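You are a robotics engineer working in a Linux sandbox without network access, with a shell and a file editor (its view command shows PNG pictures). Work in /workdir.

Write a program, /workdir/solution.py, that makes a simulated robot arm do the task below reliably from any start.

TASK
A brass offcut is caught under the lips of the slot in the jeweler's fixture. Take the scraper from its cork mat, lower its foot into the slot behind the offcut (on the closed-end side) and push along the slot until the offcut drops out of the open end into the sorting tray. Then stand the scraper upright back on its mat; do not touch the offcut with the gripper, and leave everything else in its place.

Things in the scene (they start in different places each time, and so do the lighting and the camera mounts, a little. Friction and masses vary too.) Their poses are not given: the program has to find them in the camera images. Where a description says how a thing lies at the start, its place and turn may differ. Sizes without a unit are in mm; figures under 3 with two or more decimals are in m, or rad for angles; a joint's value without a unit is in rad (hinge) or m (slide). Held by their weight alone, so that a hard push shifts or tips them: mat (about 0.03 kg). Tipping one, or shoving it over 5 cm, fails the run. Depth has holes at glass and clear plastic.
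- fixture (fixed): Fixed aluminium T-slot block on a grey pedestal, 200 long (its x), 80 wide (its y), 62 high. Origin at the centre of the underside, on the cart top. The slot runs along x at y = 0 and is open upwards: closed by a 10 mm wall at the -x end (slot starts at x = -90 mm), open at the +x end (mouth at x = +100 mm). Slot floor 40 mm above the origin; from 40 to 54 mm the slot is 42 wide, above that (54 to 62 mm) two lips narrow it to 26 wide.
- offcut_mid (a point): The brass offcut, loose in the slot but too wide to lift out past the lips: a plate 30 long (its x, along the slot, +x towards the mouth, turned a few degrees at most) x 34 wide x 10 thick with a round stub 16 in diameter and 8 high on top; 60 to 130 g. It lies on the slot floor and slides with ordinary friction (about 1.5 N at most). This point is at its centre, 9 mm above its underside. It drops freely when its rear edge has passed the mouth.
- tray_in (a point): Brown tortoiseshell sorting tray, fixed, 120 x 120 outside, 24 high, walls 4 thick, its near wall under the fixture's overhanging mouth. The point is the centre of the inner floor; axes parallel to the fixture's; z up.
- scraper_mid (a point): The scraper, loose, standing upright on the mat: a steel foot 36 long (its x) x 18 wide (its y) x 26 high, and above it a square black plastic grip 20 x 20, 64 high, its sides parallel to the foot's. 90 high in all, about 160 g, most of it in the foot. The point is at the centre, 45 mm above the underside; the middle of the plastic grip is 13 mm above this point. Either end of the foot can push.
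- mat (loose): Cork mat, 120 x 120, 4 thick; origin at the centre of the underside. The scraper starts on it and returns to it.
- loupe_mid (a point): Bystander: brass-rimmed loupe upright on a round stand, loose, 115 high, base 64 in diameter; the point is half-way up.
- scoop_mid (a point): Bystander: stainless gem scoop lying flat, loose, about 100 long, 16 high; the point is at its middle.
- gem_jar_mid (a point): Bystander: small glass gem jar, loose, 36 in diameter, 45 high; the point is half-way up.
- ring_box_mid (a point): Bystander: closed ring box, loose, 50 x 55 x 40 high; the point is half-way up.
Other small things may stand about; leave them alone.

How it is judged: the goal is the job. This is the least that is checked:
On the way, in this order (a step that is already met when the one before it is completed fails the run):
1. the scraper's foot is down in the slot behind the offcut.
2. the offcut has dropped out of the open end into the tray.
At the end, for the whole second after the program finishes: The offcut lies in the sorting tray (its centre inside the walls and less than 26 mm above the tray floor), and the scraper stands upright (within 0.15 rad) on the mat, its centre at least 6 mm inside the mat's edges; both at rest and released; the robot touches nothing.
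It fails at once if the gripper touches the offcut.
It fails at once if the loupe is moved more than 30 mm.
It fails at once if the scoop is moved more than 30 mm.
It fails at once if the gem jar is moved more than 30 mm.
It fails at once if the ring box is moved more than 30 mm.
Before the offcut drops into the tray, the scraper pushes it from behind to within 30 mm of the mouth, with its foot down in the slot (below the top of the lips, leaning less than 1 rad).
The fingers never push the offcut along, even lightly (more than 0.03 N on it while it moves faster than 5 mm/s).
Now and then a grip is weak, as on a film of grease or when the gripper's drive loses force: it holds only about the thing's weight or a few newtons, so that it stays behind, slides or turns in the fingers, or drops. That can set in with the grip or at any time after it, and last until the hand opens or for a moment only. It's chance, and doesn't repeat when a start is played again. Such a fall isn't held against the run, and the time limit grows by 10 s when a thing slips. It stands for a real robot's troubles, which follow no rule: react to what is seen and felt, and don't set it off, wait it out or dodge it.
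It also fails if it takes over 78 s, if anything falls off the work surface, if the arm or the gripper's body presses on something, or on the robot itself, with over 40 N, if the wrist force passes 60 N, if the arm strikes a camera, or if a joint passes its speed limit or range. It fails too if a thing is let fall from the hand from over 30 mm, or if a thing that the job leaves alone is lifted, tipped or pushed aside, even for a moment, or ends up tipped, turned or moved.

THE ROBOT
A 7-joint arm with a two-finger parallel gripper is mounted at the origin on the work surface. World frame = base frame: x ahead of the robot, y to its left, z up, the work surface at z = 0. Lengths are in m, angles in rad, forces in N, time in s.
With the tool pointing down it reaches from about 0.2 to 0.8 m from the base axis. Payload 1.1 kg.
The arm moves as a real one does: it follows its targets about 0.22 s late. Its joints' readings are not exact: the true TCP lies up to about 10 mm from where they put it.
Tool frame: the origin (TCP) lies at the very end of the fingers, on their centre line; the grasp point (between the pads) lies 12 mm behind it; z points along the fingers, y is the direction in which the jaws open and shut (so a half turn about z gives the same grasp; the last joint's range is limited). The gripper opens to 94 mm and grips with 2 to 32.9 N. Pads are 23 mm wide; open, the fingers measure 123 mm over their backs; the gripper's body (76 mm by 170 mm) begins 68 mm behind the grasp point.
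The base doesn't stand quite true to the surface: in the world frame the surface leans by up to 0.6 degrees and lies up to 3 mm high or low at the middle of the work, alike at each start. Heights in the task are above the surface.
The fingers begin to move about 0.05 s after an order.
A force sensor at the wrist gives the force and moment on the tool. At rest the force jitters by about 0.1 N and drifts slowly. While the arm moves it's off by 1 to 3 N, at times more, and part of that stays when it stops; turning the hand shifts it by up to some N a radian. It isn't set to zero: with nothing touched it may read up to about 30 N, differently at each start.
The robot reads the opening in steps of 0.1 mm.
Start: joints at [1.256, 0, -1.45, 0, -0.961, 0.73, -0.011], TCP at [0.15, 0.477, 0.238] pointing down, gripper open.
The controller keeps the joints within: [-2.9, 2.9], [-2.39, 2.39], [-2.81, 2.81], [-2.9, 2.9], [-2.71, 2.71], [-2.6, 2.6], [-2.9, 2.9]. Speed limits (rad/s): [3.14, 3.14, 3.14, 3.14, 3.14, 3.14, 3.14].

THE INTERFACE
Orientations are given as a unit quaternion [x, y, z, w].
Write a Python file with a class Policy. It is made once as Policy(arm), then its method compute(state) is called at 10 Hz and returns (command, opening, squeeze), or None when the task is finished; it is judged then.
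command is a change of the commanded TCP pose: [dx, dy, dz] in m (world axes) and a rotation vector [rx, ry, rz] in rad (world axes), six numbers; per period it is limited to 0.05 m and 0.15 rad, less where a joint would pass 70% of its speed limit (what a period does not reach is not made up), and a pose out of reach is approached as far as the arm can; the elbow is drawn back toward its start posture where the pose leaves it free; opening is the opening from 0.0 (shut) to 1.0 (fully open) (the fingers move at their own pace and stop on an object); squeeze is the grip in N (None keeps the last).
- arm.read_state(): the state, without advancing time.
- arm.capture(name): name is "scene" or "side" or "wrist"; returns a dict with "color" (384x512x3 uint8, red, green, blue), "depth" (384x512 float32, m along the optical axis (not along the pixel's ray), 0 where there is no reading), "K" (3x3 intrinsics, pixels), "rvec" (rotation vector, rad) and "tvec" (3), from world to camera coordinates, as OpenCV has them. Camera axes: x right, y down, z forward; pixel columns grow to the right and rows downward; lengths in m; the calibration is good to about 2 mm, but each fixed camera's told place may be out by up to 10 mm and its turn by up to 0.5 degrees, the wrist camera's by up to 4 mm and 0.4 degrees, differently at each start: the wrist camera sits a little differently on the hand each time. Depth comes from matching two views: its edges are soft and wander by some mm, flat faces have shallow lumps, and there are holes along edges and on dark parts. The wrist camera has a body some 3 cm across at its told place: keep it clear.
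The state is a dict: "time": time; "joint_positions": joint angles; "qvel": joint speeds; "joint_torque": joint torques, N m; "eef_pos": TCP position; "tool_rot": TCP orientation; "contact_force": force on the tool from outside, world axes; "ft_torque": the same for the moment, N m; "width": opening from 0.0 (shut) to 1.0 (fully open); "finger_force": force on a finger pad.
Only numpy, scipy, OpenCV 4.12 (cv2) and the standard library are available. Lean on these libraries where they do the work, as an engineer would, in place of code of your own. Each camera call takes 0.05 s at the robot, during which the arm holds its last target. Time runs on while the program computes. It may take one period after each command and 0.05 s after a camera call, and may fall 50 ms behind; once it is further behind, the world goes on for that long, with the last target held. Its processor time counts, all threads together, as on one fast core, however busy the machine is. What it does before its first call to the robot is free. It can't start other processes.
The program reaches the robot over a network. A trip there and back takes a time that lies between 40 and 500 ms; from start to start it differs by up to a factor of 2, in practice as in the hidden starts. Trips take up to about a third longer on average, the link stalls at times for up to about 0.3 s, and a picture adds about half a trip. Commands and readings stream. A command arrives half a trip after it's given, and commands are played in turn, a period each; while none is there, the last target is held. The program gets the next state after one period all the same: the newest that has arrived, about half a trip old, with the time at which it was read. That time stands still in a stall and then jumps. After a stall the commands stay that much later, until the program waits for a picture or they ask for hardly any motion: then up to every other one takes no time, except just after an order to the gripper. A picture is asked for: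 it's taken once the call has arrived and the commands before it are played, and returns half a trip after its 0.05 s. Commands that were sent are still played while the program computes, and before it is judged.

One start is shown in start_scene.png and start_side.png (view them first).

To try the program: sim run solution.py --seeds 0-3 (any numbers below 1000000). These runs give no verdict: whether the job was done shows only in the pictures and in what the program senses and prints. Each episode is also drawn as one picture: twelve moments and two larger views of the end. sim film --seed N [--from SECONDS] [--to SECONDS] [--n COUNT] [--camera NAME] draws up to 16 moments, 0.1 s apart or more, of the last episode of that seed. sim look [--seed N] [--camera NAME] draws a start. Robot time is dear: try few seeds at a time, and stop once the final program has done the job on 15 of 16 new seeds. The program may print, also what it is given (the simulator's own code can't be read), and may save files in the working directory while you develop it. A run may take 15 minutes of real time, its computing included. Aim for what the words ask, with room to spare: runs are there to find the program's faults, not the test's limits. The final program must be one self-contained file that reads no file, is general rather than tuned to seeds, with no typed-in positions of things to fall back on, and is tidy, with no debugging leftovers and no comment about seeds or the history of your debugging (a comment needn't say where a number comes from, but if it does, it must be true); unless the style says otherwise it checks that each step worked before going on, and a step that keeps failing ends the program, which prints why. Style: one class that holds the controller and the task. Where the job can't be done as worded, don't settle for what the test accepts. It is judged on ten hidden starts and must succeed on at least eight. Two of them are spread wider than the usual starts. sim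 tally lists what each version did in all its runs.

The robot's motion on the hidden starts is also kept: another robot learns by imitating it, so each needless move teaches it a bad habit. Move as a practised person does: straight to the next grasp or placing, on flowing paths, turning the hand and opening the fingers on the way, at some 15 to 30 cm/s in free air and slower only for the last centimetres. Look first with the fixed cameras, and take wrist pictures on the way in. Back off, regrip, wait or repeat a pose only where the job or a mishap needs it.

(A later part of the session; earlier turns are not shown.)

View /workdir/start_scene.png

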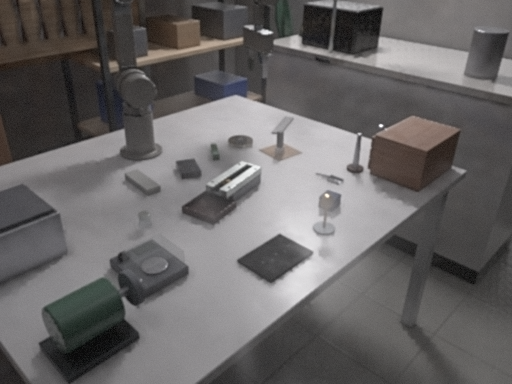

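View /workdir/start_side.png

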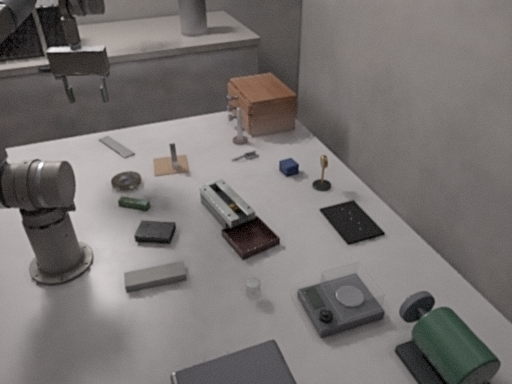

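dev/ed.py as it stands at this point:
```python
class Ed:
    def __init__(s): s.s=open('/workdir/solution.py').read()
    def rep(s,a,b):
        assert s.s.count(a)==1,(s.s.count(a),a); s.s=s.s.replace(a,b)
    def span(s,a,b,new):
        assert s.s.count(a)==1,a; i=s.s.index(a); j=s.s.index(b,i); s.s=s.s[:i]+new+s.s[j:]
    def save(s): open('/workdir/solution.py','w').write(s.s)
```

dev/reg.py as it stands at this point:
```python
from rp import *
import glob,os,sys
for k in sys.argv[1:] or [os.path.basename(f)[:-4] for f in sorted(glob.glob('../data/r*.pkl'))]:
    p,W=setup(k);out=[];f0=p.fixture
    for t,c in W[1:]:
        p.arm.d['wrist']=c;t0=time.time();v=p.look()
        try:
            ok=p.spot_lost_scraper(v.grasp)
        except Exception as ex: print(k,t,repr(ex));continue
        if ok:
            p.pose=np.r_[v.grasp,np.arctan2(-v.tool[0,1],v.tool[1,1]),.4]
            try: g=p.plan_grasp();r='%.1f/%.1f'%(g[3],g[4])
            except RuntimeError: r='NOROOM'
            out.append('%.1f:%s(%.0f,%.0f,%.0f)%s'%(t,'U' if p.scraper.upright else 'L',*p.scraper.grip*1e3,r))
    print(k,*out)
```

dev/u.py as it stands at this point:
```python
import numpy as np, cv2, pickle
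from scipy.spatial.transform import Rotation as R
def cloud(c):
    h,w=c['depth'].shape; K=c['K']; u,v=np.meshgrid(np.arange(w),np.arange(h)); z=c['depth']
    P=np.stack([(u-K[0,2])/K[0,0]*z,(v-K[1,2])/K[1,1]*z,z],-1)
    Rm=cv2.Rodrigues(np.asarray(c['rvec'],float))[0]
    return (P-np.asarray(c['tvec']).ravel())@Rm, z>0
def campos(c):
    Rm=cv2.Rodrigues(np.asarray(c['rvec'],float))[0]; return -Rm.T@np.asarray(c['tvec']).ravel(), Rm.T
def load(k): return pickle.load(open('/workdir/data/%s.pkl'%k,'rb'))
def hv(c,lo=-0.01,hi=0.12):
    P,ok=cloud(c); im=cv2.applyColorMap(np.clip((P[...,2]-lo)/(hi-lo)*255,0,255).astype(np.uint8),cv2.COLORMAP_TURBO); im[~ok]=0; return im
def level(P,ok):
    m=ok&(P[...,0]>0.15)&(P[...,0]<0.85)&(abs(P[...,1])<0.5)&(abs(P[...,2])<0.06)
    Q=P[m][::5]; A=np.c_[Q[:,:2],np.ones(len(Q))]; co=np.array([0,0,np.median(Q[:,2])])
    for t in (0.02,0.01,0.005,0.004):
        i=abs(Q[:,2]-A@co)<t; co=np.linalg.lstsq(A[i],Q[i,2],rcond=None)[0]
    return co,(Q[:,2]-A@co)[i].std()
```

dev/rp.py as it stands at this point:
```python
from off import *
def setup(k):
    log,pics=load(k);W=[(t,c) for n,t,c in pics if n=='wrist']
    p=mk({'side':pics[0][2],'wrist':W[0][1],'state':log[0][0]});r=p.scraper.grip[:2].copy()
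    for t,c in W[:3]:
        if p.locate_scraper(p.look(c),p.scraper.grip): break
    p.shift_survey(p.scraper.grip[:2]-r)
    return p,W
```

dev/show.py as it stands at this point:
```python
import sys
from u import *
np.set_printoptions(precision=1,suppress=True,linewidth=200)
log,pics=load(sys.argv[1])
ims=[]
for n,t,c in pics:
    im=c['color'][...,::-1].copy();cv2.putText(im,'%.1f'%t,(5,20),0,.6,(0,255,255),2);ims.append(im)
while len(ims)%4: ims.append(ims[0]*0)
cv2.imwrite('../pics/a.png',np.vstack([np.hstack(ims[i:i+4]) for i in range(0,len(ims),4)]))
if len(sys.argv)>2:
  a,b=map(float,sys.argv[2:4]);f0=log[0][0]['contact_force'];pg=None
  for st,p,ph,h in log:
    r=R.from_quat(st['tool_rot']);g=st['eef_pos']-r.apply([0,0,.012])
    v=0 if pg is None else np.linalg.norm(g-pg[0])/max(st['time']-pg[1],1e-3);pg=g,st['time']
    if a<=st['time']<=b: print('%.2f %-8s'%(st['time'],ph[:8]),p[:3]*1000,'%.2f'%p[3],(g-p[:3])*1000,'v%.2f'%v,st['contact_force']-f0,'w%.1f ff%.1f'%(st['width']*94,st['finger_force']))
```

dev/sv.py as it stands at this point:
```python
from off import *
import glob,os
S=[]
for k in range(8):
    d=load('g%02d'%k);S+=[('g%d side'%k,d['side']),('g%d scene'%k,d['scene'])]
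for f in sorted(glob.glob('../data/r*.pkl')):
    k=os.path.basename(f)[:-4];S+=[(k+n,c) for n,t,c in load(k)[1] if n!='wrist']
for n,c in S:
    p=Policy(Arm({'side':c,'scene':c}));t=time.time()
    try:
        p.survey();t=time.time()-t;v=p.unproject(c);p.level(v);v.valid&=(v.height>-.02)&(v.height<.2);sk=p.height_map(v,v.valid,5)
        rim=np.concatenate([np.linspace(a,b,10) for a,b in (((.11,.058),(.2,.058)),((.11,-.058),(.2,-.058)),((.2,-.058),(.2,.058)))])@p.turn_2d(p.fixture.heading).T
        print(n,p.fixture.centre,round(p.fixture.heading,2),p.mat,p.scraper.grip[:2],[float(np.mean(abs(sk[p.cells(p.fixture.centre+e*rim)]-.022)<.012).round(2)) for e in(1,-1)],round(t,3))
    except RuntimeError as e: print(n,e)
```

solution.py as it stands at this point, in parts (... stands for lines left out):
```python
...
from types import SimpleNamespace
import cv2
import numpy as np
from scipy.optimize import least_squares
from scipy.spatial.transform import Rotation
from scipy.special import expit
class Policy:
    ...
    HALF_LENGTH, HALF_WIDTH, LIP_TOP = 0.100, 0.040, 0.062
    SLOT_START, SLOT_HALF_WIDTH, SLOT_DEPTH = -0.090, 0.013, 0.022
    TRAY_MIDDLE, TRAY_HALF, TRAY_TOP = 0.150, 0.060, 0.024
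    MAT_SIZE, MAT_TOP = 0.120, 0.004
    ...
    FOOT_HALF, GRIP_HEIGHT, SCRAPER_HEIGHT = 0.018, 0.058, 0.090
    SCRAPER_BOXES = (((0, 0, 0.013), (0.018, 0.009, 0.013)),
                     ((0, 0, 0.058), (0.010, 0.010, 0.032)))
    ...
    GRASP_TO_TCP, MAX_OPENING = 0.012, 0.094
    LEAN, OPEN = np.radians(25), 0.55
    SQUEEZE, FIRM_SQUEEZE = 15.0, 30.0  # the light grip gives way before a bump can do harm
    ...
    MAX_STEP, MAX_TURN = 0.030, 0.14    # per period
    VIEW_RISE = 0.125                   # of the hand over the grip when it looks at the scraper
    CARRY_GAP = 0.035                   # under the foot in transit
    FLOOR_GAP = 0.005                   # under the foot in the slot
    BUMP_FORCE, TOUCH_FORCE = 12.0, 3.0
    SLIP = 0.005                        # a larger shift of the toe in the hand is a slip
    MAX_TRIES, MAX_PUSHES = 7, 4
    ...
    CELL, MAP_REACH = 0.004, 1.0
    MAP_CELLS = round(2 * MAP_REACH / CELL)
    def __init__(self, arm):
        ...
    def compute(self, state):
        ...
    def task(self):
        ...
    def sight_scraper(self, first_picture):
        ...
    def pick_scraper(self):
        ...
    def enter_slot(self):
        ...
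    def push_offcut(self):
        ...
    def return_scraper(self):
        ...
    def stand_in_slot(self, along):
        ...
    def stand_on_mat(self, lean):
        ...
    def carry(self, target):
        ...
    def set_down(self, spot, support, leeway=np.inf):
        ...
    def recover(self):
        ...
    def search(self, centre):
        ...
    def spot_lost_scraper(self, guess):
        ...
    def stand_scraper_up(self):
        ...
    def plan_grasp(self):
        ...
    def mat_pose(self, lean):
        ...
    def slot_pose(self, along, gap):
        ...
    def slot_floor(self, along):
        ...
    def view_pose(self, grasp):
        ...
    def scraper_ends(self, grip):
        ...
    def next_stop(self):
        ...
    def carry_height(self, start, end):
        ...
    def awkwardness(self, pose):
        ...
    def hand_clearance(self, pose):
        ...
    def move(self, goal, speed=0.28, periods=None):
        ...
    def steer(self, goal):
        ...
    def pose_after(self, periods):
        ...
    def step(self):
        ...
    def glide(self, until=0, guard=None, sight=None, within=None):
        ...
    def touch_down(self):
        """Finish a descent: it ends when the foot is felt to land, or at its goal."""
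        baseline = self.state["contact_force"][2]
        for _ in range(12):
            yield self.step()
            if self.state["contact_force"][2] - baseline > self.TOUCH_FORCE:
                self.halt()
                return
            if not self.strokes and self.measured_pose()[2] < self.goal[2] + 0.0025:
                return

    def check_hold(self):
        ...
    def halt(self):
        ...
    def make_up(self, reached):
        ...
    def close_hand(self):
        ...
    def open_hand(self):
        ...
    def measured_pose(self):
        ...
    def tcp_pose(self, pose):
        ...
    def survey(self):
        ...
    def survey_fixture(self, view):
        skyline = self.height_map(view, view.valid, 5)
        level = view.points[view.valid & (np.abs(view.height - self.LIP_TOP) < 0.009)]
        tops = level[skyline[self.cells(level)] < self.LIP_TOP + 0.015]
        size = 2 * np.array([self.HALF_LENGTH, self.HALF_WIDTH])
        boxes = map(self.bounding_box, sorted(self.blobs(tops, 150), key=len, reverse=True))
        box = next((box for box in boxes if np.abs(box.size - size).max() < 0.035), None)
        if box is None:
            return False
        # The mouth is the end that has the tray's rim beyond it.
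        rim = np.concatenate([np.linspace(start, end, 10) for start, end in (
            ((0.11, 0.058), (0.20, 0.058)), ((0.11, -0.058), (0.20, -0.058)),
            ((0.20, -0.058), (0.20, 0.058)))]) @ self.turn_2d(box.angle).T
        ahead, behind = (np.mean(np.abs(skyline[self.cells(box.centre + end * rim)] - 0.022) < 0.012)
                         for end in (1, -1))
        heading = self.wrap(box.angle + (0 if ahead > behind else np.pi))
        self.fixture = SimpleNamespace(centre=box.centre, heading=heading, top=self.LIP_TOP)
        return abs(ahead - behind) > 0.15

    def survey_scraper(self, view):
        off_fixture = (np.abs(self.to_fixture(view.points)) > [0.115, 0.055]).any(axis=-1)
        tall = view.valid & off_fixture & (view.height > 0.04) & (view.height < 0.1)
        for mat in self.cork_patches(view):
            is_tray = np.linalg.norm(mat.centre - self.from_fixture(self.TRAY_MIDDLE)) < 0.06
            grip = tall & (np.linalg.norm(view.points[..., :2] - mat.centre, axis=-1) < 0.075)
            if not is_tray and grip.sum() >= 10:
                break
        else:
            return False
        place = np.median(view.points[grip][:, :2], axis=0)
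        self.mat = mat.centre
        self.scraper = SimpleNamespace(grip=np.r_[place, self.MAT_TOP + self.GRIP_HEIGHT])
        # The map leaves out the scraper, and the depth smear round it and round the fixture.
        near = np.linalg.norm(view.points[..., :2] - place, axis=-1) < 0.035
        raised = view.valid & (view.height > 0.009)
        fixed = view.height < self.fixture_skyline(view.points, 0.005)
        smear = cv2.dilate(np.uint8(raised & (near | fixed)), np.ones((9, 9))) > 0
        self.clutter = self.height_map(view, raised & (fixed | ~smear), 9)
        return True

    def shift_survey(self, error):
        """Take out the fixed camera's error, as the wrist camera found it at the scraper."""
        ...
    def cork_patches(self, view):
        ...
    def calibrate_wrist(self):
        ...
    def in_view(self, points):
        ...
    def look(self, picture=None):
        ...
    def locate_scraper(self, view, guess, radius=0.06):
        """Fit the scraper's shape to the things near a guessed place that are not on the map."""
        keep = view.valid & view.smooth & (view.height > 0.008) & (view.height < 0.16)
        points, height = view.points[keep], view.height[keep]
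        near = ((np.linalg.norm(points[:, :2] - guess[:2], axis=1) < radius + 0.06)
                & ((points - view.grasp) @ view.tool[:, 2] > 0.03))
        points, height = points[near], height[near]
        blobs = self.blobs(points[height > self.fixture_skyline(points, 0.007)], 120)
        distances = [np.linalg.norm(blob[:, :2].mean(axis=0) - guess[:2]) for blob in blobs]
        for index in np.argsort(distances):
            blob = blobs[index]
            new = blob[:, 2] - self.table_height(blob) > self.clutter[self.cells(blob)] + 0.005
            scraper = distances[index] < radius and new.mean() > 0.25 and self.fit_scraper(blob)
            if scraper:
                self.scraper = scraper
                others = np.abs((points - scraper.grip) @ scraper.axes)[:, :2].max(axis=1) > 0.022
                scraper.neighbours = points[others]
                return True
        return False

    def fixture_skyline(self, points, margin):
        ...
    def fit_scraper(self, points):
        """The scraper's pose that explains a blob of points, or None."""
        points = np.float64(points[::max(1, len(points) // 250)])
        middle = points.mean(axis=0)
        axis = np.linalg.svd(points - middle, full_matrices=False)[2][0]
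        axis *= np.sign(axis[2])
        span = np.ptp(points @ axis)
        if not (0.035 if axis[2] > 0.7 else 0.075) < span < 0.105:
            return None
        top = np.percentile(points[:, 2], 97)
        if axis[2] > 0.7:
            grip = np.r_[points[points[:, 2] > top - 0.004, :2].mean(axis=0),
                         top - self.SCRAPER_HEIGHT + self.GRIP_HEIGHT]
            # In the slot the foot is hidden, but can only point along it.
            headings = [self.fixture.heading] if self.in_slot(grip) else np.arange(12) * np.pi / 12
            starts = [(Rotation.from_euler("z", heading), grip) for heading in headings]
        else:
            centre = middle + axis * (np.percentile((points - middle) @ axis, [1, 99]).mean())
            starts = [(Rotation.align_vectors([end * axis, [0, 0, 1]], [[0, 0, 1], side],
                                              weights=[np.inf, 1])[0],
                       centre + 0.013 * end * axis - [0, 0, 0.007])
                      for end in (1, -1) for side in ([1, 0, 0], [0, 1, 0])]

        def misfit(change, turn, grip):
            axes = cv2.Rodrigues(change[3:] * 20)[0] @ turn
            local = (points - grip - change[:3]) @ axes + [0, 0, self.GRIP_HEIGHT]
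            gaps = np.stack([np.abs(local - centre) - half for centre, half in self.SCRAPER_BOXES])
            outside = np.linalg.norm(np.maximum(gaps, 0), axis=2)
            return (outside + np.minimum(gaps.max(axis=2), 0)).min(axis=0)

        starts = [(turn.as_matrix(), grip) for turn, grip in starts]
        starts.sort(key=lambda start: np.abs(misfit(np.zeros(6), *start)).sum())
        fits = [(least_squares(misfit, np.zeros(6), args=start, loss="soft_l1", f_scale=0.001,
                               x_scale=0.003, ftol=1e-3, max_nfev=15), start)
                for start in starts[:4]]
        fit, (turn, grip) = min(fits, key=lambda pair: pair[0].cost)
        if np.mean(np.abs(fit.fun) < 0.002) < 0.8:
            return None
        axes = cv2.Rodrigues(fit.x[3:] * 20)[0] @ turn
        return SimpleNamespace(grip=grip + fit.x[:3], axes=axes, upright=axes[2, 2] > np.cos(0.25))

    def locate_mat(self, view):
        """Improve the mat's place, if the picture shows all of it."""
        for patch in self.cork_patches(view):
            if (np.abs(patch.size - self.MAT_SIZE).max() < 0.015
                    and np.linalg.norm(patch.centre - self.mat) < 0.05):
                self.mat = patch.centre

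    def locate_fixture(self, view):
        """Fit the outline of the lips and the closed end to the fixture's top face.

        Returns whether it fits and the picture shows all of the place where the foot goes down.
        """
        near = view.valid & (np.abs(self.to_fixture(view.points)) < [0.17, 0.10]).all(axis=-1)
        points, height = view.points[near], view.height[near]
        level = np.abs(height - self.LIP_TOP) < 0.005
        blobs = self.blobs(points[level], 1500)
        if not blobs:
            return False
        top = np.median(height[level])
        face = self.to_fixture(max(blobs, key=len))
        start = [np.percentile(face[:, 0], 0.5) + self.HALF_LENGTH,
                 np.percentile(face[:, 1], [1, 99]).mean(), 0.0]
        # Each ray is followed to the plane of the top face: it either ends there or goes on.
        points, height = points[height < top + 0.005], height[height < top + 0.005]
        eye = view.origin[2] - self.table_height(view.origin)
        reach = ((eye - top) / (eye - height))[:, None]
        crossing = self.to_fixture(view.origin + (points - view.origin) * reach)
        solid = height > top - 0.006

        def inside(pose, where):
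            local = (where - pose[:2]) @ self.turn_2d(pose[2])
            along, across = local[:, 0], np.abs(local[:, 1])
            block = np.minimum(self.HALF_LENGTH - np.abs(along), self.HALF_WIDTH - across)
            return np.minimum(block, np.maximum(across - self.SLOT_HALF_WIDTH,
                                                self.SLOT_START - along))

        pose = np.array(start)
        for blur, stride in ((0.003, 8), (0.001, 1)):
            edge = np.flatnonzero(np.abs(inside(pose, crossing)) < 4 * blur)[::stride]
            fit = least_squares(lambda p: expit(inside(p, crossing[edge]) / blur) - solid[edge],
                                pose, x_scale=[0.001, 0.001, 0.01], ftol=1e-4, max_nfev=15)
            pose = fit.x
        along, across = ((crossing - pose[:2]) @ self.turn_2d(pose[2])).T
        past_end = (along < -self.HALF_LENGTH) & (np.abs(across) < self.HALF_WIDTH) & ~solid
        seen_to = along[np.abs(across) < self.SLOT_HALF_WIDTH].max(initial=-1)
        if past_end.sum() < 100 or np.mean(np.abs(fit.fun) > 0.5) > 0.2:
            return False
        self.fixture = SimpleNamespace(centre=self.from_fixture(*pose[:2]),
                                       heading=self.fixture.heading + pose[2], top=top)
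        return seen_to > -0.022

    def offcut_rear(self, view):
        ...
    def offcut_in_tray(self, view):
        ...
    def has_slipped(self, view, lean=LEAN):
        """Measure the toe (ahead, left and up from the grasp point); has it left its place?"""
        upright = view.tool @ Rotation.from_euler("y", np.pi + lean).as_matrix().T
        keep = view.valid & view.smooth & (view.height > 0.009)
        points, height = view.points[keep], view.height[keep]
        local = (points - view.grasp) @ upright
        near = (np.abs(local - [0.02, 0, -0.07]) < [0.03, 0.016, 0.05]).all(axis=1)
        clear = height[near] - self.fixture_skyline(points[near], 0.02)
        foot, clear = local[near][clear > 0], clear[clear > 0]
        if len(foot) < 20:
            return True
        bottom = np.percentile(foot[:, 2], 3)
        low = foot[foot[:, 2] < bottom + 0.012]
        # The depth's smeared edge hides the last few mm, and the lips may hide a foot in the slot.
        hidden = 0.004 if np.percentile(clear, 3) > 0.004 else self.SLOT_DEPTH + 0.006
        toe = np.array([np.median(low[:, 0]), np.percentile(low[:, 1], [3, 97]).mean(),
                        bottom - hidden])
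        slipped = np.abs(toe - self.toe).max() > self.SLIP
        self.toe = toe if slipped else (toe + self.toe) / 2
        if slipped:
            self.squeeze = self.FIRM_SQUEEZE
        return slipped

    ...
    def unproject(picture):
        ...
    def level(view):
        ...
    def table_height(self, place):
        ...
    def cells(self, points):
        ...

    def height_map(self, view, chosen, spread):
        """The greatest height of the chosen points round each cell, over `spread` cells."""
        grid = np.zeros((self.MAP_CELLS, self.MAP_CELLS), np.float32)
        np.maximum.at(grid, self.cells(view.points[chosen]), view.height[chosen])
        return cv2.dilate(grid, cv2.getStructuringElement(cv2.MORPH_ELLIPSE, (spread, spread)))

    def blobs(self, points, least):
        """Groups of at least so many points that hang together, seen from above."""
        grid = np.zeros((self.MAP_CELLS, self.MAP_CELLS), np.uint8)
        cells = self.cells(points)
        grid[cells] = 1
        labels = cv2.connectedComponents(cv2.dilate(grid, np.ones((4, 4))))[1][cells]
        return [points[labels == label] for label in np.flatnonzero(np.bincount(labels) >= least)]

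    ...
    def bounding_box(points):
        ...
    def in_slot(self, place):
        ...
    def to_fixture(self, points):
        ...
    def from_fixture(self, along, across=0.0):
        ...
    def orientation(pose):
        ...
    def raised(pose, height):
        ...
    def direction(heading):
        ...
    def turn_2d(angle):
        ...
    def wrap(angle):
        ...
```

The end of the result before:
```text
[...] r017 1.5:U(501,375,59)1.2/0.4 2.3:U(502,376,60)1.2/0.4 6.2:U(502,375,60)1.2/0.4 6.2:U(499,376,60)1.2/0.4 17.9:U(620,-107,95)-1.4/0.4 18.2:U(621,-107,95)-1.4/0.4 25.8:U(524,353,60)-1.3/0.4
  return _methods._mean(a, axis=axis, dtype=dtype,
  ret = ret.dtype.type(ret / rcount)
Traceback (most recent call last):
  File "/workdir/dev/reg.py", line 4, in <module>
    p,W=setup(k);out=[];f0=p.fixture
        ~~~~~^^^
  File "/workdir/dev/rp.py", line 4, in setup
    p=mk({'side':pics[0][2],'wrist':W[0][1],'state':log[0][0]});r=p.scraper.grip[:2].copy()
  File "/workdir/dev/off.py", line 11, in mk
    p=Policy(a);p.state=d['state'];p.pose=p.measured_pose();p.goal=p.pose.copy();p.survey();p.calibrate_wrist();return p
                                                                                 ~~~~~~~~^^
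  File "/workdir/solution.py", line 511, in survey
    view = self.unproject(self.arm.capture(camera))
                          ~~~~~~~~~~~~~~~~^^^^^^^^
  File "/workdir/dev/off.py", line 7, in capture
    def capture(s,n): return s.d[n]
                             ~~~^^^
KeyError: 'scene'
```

```bash
cd /workdir/dev; python3 - <<'E'
from ed import Ed
e=Ed()
e.rep('''[::stride]
''','''[::stride]
            if len(edge) < 50:
                return False
''')
e.rep('''        if past_end.sum() < 100 or np.mean(np.abs(fit.fun) > 0.5) > 0.2:''','''        wrong = np.mean(np.abs(fit.fun) > 0.5)
        if past_end.sum() < 100 or wrong > 0.2 or np.abs(pose[:2]).max() > 0.04:''')
e.span('''        if np.mean(np.abs(fit.fun) < 0.002)''','''    def locate_mat''','''        axes, grip = cv2.Rodrigues(fit.x[3:] * 20)[0] @ turn, grip + fit.x[:3]
        # It must explain the points, without reaching down into the bench.
        lowest = min(grip[2], grip[2] - self.GRIP_HEIGHT * axes[2, 2] + 0.009)
        if np.mean(np.abs(fit.fun) < 0.002) < 0.8 or lowest < self.table_height(grip) + 0.003:
            return None
        return SimpleNamespace(grip=grip, axes=axes, upright=axes[2, 2] > np.cos(0.25))

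''')
e.save()
s=open('rp.py').read().replace("{'side':pics[0][2],","{**{n:c for n,t,c in pics if n!='wrist'},");open('rp.py','w').write(s)
E
OMP_NUM_THREADS=1 python3 reg.py r007 r011 r013 r015 r016 r018 r019 r02{0,1,2,3,4,5}
python3 - <<'E'
from rp import *
log,pics=load('r018');print([n for n,t,c in pics][:4]);c=pics[0][2];p=Policy(None);v=p.unproject(c)
v.valid&=(np.linalg.norm(v.points[...,:2],axis=-1)<.98)&(v.points[...,0]>-.1);p.level(v);v.valid&=(v.height>-.02)&(v.height<.2)
print(p.survey_fixture(v),p.cork_patches(v))
sk=p.height_map(v,v.valid,5);l=v.points[v.valid&(abs(v.height-.062)<.009)];print([(len(b),p.bounding_box(b)) for b in p.blobs(l[sk[p.cells(l)]<.077],150)])
p,W=setup('r015');c2=[c for t,c in W if 22<t<29]
cv2.imwrite('../pics/a.png',np.vstack([np.hstack([c['color'][...,::-1],hv(c),hv(c2[0])]),np.hstack([x['color'][...,::-1] for x in c2[:3]])]))
E
```

View /workdir/pics/a.png

```text
r007 2.1:U(547,209,53)0.9/0.4 2.8:U(547,209,54)0.9/0.4 11.5:L(644,-114,54)-0.2/-0.7 16.3:U(516,203,55)-1.9/0.4
r011 1.7:U(421,198,62)-0.5/0.4 2.5:U(419,201,61)-0.5/0.4 6.7:U(417,200,61)-0.5/0.4 6.7:U(417,200,61)-0.5/0.4 13.6:U(539,80,95)-1.4/0.4 13.6:U(538,79,95)-1.4/0.4 18.8:U(541,78,95)-1.4/0.4 18.8:U(537,77,95)-1.4/0.4 23.8:U(542,77,95)-1.3/0.4 23.8:U(539,76,95)-1.4/0.4 35.4:U(426,219,61)-1.4/0.4
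r013 1.7:U(464,279,56)-0.4/0.4 2.5:U(465,280,57)-0.3/0.4 10.9:U(605,-134,52)NOROOM 16.3:U(492,308,57)-1.5/0.4
r015 1.6:U(459,262,62)0.8/0.4 2.3:U(460,263,62)0.8/0.4 12.7:U(572,-82,95)-1.8/0.4 13.1:U(570,-81,95)-1.8/0.4 18.0:U(574,-85,95)-1.8/0.4 18.0:U(574,-85,95)-1.7/0.4 22.7:L(534,-78,89)-0.2/-0.7 24.9:L(529,-80,84)-0.2/-0.7 26.6:L(532,-81,89)-0.2/-0.7 27.3:L(532,-80,89)-0.2/-0.7 28.3:L(530,-79,87)-0.2/-0.7 36.6:U(483,284,62)-1.8/0.4 38.0:U(484,286,62)-1.8/0.4 40.3:U(482,275,66)-1.8/0.4 43.1:U(487,286,62)-1.6/0.4
r016 1.6:U(516,342,61)-1.6/0.4 3.4:U(513,345,60)-1.5/0.4 7.1:L(801,355,-3)NOROOM 12.2:U(637,66,94)-1.7/0.4 12.7:U(637,66,94)-1.7/0.4 19.4:U(489,347,61)-1.5/0.4
r018 0.9:U(359,372,64)-1.3/0.4 3.0:U(358,379,65)-1.3/0.4 6.8:U(354,378,65)-1.4/0.4 6.8:U(357,378,64)-1.4/0.4 20.6:U(359,392,64)-1.3/0.4
r019 1.8:U(382,172,63)0.3/0.4 2.4:U(383,174,63)0.3/0.4 12.7:U(572,-6,96)-1.7/0.4 13.0:U(574,-6,96)-1.7/0.4 25.0:U(407,199,63)-1.7/0.4
r020 0.7:U(351,319,64)0.6/0.4 1.8:U(348,321,64)0.5/0.4 7.7:U(436,275,58)0.3/0.4 8.2:U(436,274,58)0.3/0.4 19.9:U(549,-74,96)-1.7/0.4 19.9:U(549,-74,96)-1.7/0.4 27.4:U(345,293,64)-1.4/0.4
r021 1.6:U(401,195,63)-1.2/0.4 3.0:U(402,200,63)-1.2/0.4 7.8:L(562,142,9)-0.2/0.5 8.7:L(561,142,9)-0.2/0.5 11.8:L(561,143,10)-0.2/0.5
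r022 1.0:U(381,379,60)0.6/0.4 1.8:U(379,381,60)0.6/0.4 12.6:L(545,232,13)0.0/0.7 13.2:L(545,232,14)0.0/0.7 22.7:U(374,354,61)0.0/0.4 22.7:U(374,351,61)0.0/0.4 36.4:U(361,373,61)-1.3/0.4
r023 1.6:U(432,214,59)-0.7/0.4 2.7:U(430,217,59)-0.8/0.4 12.3:U(483,-56,94)-1.5/0.4 12.3:U(483,-56,94)-1.5/0.4 16.4:L(457,179,15)-1.4/-0.7 17.7:L(457,179,14)-1.4/-0.7 18.5:L(453,178,14)-1.3/-0.7 21.6:L(453,179,15)-1.3/-0.7
r024 2.1:U(589,215,58)0.8/0.4 2.9:U(589,215,58)0.8/0.4 14.7:L(560,89,15)-2.2/-0.7 15.8:L(559,90,14)-2.2/-0.7 23.7:U(570,214,59)-1.9/0.4 23.7:U(569,214,59)-1.9/0.4 26.5:L(687,303,-1)0.1/-0.7 28.9:U(567,216,59)-2.0/0.4
r025 2.2:U(581,242,58)1.1/0.4 2.9:U(582,242,59)1.1/0.4 12.4:L(575,-181,60)-0.3/-0.6 15.5:L(592,144,14)-1.9/-0.7 16.5:L(593,141,13)-1.8/-0.7 24.6:U(584,216,58)-1.8/0.4 24.6:U(583,216,58)-1.8/0.4 30.0:U(583,221,58)-1.8/0.4
['side', 'scene', 'wrist', 'wrist']
False [namespace(centre=array([ 0.6103, -0.0212]), size=array([0.1308, 0.12  ]), angle=np.float64(1.3229566967977244)), namespace(centre=array([0.3609, 0.4017]), size=array([0.1377, 0.1247]), angle=np.float64(1.7194170441277516))]
[(258, namespace(centre=array([0.6194, 0.1124]), size=array([0.1984, 0.029 ]), angle=np.float64(1.2783872312166489))), (245, namespace(centre=array([0.6703, 0.1002]), size=array([0.2018, 0.0309]), angle=np.float64(1.3276431945259914)))]
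```

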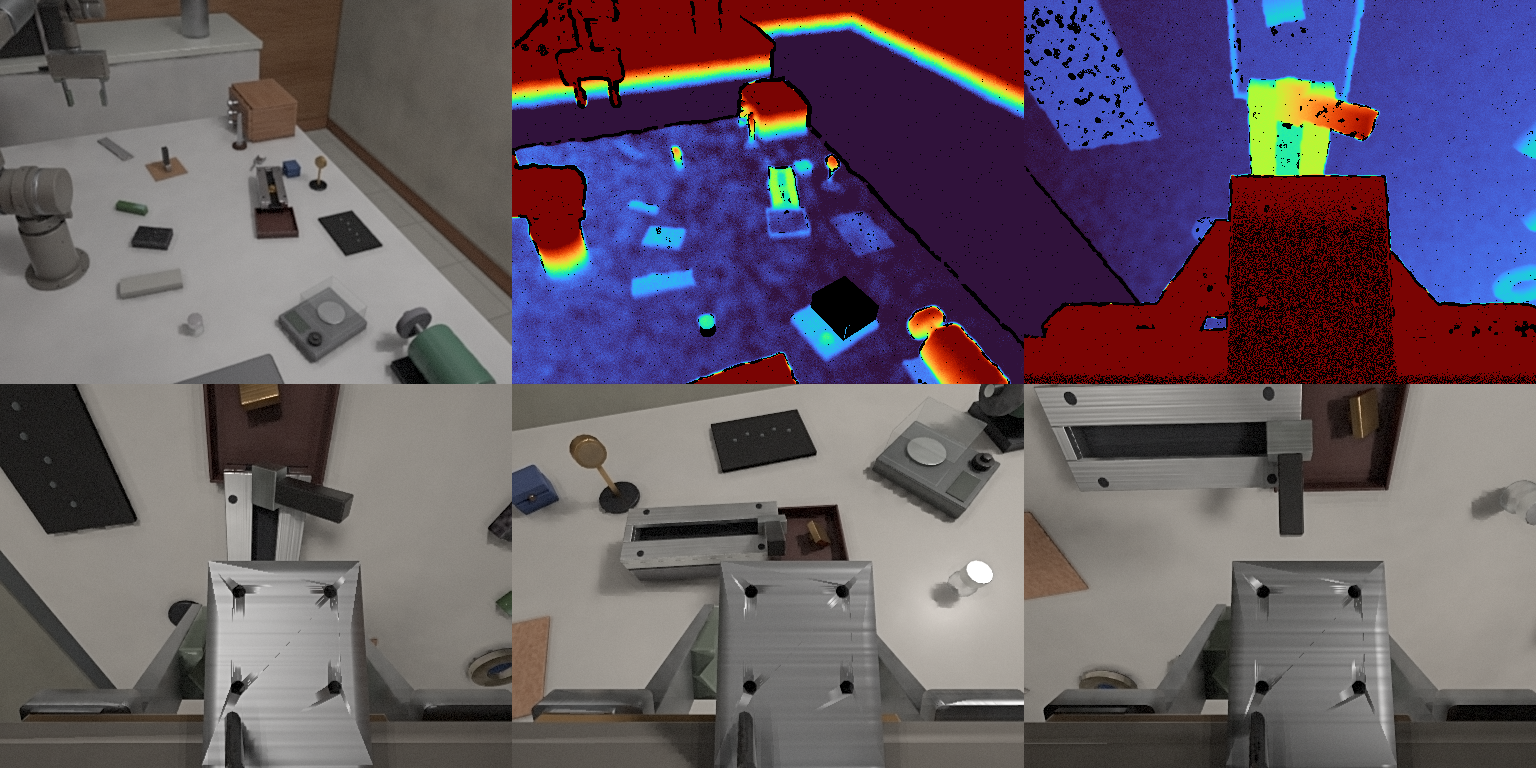

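```bash
cd /workdir/dev; python3 - <<'E'
from ed import Ed
e=Ed()
e.rep('''    def blobs(self, points, least):
        """Groups of at least so many points that hang together, seen from above."""''','''    def blobs(self, points, least, gap=4):
        """Groups of at least so many points that lie within `gap` cells, seen from above."""''')
e.rep("np.ones((4, 4))","np.ones((gap, gap))")
e.rep("self.blobs(tops, 150)","self.blobs(tops, 150, gap=9)")
e.rep("self.blobs(points[level], 1500)","self.blobs(points[level], 1500, gap=9)")
e.span('''        points, height = view.points[keep], view.height[keep]
        near = ((np''','''                return True
        return False

    def fixture_sky''','''        bench = np.median(view.colour[::4, ::4][np.abs(view.height[::4, ::4]) < 0.002])
        samples = np.c_[view.points[keep], view.height[keep], view.colour[keep].mean(axis=1) / bench]
        samples = samples[(np.linalg.norm(samples[:, :2] - guess[:2], axis=1) < radius + 0.06)
                          & ((samples[:, :3] - view.grasp) @ view.tool[:, 2] > 0.03)]
        blobs = self.blobs(samples[samples[:, 3] > self.fixture_skyline(samples, 0.007)], 120)
        distances = [np.linalg.norm(blob[:, :2].mean(axis=0) - guess[:2]) for blob in blobs]
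        for index in np.argsort(distances):
            points, (height, shade) = blobs[index][:, :3], blobs[index][:, 3:].T
            new = np.mean(height > self.clutter[self.cells(points)] + 0.005) > 0.25
            # Lying down, only its black grip tells it from other small, long things.
            likely = height.max() > 0.06 or np.percentile(shade, 30) < 0.6
            scraper = distances[index] < radius and new and likely and self.fit_scraper(points)
            if scraper:
                off_axis = np.abs((samples[:, :3] - scraper.grip) @ scraper.axes[:, :2]).max(axis=1)
                scraper.neighbours = samples[off_axis > 0.022, :3]
                self.scraper = scraper
''')
e.rep('''            if self.state["contact_force"][2] - baseline > self.TOUCH_FORCE:
                self.halt()
                return
            if not self.strokes and self.measured_pose()[2] < self.goal[2] + 0.0025:
''','''            above = self.measured_pose()[2] - self.goal[2]
            # While the arm still moves fast, its force reading is less to be trusted.
            if self.state["contact_force"][2] - baseline > self.TOUCH_FORCE * (1 + (above > 0.008)):
                self.halt()
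                return
            if not self.strokes and above < 0.0025:
''')
e.save()
E
OMP_NUM_THREADS=1 python3 reg.py | grep -E "L\(|NOROOM|Err"; OMP_NUM_THREADS=1 python3 sv.py | grep -c '\['; OMP_NUM_THREADS=1 python3 sv.py | grep -v '\[';  python3 - <<'E'
from u import *
import glob,os
np.set_printoptions(precision=2,suppress=True,linewidth=200)
A=[]
for f in sorted(glob.glob('../data/r*.pkl')):
    log,_=load(os.path.basename(f)[:-4]);q=np.array([l[0]['joint_positions'] for l in log])
    print(f[-8:-4],q.min(0),q.max(0))
    for l in log[::3]:
        st=l[0];A.append([*st['joint_positions'],*st['eef_pos'],*R.from_quat(st['tool_rot']).apply([0,0,1])])
A=np.array(A)
from scipy.optimize import least_squares
def d(x):
    w=A[:,7:10]-x[0]*A[:,10:13]-[0,0,x[1]];return np.linalg.norm(w,axis=1)
f=least_squares(lambda x:d(x)-abs(x[2]+x[3]*np.exp(1j*A[:,2])+x[4]*np.exp(1j*(A[:,2]+A[:,4]))),[.25,.25,.35,.3,.1]);print(f.x.round(3).tolist(),f.fun.std(),d(f.x).max())
E
```

```text
r007 2.1:U(547,209,53)0.9/0.4 2.8:U(547,209,54)0.9/0.4 11.5:L(644,-114,54)-0.2/-0.7 16.3:U(516,203,55)-1.9/0.4
r013 1.7:U(464,279,56)-0.4/0.4 2.5:U(465,280,57)-0.3/0.4 10.9:U(605,-134,52)NOROOM 16.3:U(492,308,57)-1.5/0.4
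r014 1.7:U(488,308,59)0.1/0.4 2.2:U(489,309,59)0.1/0.4 9.3:L(572,263,13)0.5/0.7 10.4:L(572,261,14)0.5/0.7 19.2:U(466,325,59)0.5/0.4 19.2:U(468,323,59)0.5/0.4 33.1:U(468,321,59)-1.6/0.4
r015 1.6:U(459,262,62)0.8/0.4 2.3:U(460,263,62)0.8/0.4 12.7:U(572,-82,95)-1.8/0.4 13.1:U(570,-81,95)-1.8/0.4 18.0:U(574,-85,95)-1.8/0.4 18.0:U(574,-85,95)-1.7/0.4 22.7:L(534,-78,89)-0.2/-0.7 24.9:L(529,-80,84)-0.2/-0.7 26.6:L(532,-81,89)-0.2/-0.7 27.3:L(532,-80,89)-0.2/-0.7 28.3:L(530,-79,87)-0.2/-0.7 36.6:U(483,284,62)-1.8/0.4 38.0:U(484,286,62)-1.8/0.4 43.1:U(487,286,62)-1.6/0.4
r016 1.6:U(516,342,61)-1.6/0.4 3.4:U(513,345,60)-1.5/0.4 7.1:L(801,355,-3)NOROOM 12.2:U(637,66,94)-1.7/0.4 12.7:U(637,66,94)-1.7/0.4 19.4:U(489,347,61)-1.5/0.4
r021 1.6:U(401,195,63)-1.2/0.4 3.0:U(402,200,63)-1.2/0.4 7.8:L(562,142,9)-0.2/0.5 8.7:L(561,142,9)-0.2/0.5 11.8:L(561,143,10)-0.2/0.5
r022 1.0:U(381,379,60)0.6/0.4 1.8:U(379,381,60)0.6/0.4 12.6:L(545,232,13)0.0/0.7 13.2:L(545,232,14)0.0/0.7 22.7:U(374,354,61)0.0/0.4 22.7:U(374,351,61)0.0/0.4 36.4:U(361,373,61)-1.3/0.4
r023 1.6:U(432,214,59)-0.7/0.4 2.7:U(430,217,59)-0.8/0.4 12.3:U(483,-56,94)-1.5/0.4 12.3:U(483,-56,94)-1.5/0.4 16.4:L(457,179,15)-1.4/-0.7 17.7:L(457,179,14)-1.4/-0.7 18.5:L(453,178,14)-1.3/-0.7 21.6:L(453,179,15)-1.3/-0.7
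r024 2.1:U(589,215,58)0.8/0.4 2.9:U(589,215,58)0.8/0.4 14.7:L(560,89,15)-2.2/-0.7 15.8:L(559,90,14)-2.2/-0.7 23.7:U(570,214,59)-1.9/0.4 23.7:U(569,214,59)-1.9/0.4 26.5:L(687,303,-1)0.1/-0.7 28.9:U(567,216,59)-2.0/0.4
r025 2.2:U(581,242,58)1.1/0.4 2.9:U(582,242,59)1.1/0.4 12.4:L(575,-181,60)-0.3/-0.6 15.5:L(592,144,14)-1.9/-0.7 16.5:L(593,141,13)-1.8/-0.7 24.6:U(584,216,58)-1.8/0.4 24.6:U(583,216,58)-1.8/0.4 30.0:U(583,221,58)-1.8/0.4
43
r000 [-0.44 -0.24 -1.94 -0.01 -0.99  0.28 -0.06] [ 1.26  0.4  -1.21  0.46 -0.76  0.98  1.9 ]
r001 [-0.4  -0.13 -1.61 -0.45 -1.07  0.72 -1.06] [ 1.26  1.34 -0.1   0.    0.13  2.14 -0.01]
r002 [ 0.26  0.   -1.45 -0.07 -0.98  0.73 -0.25] [ 1.26  1.02 -0.67  0.43  0.43  1.35  2.9 ]
r003 [-0.44 -0.25 -1.94 -0.01 -0.99  0.28 -0.07] [ 1.26  0.39 -1.19  0.45 -0.77  0.99  1.97]
r004 [-0.34 -0.1  -1.93 -0.06 -1.01  0.29 -0.21] [ 1.26  0.41 -1.17  0.47 -0.75  1.02  1.95]
r005 [-0.38 -0.01 -1.83 -0.08 -0.97  0.36 -0.19] [ 1.26  0.6  -1.07  0.47 -0.78  1.02  1.76]
r006 [-0.53  0.   -1.52  0.   -0.98  0.49 -0.01] [ 1.26  0.7  -0.98  0.46 -0.72  1.09  1.69]
r007 [-0.42  0.   -1.81 -0.19 -0.99  0.34 -0.47] [ 1.26  0.73 -0.83  0.47 -0.69  1.19  1.85]
r008 [-0.34 -0.1  -1.94  0.   -1.01  0.29 -0.01] [ 1.26  0.28 -1.34  0.47 -0.75  0.9   1.95]
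r009 [-0.52 -0.07 -1.86  0.   -0.97  0.33 -0.01] [ 1.26  0.63 -1.03  0.46 -0.76  0.92  1.87]
r010 [-0.47 -0.05 -1.88 -0.22 -0.99  0.32 -0.54] [ 1.26  0.59 -1.03  0.46 -0.72  1.06  1.86]
r011 [-0.38 -0.08 -1.88  0.   -1.04  0.41 -0.01] [ 1.26  0.43 -1.29  0.46 -0.84  0.88  1.51]
r012 [-0.34  0.   -1.79  0.   -1.    0.43 -0.01] [ 1.26  0.59 -1.09  0.46 -0.78  1.05  1.58]
r013 [-0.47  0.   -1.69  0.   -0.98  0.41 -0.01] [ 1.26  0.52 -1.2   0.47 -0.74  0.97  1.75]
r014 [-0.67 -0.43 -2.49 -1.52 -1.   -0.14 -0.05] [ 1.26  1.21 -0.35  0.47 -0.16  1.68  1.85]
r015 [-0.43 -1.05 -2.38 -0.28 -1.1  -0.09 -0.24] [ 1.26  0.58 -1.02  0.47 -0.6   1.15  1.98]
r016 [-0.16  0.   -1.62  0.   -0.96  0.42 -0.01] [ 1.26  0.49 -1.06  0.46 -0.68  1.02  1.79]
r017 [-0.46  0.   -1.48 -0.19 -0.96  0.51 -0.48] [ 1.26  0.82 -0.8   0.46 -0.72  1.22  1.68]
r018 [-0.23 -0.06 -1.89  0.   -0.97  0.35 -0.01] [ 1.26  0.43 -1.27  0.46 -0.69  0.85  1.85]
r019 [-0.43 -0.24 -2.05  0.   -1.08  0.32 -0.01] [ 1.26  0.37 -1.24  0.47 -0.79  0.89  1.73]
r020 [-0.42 -0.24 -2.04  0.   -1.01  0.32 -0.01] [ 1.26  0.55 -1.17  0.47 -0.81  1.    1.72]
r021 [-0.27 -0.06 -1.88  0.   -1.04  0.48 -0.01] [ 1.26  0.18 -1.31  0.44 -0.82  0.84  1.89]
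r022 [-0.41 -0.31 -2.28 -1.12 -1.03  0.17 -0.01] [ 1.33  1.04 -0.65  0.47 -0.67  1.43  2.  ]
r023 [-0.48 -0.06 -1.73  0.   -1.03  0.53 -0.01] [ 1.26  0.28 -1.41  0.44 -0.87  0.88  1.88]
r024 [-0.69 -0.04 -1.9  -0.4  -0.98  0.34 -0.42] [ 1.26  1.06 -0.49  1.03 -0.7   1.44  2.57]
r025 [-0.56  0.   -1.8  -0.5  -0.98  0.4  -0.61] [ 1.26  1.06 -0.5   1.01 -0.68  1.39  2.38]
[0.304, 0.245, 0.319, 0.434, 0.118] 0.002428883659475888 0.8717170720806524
```

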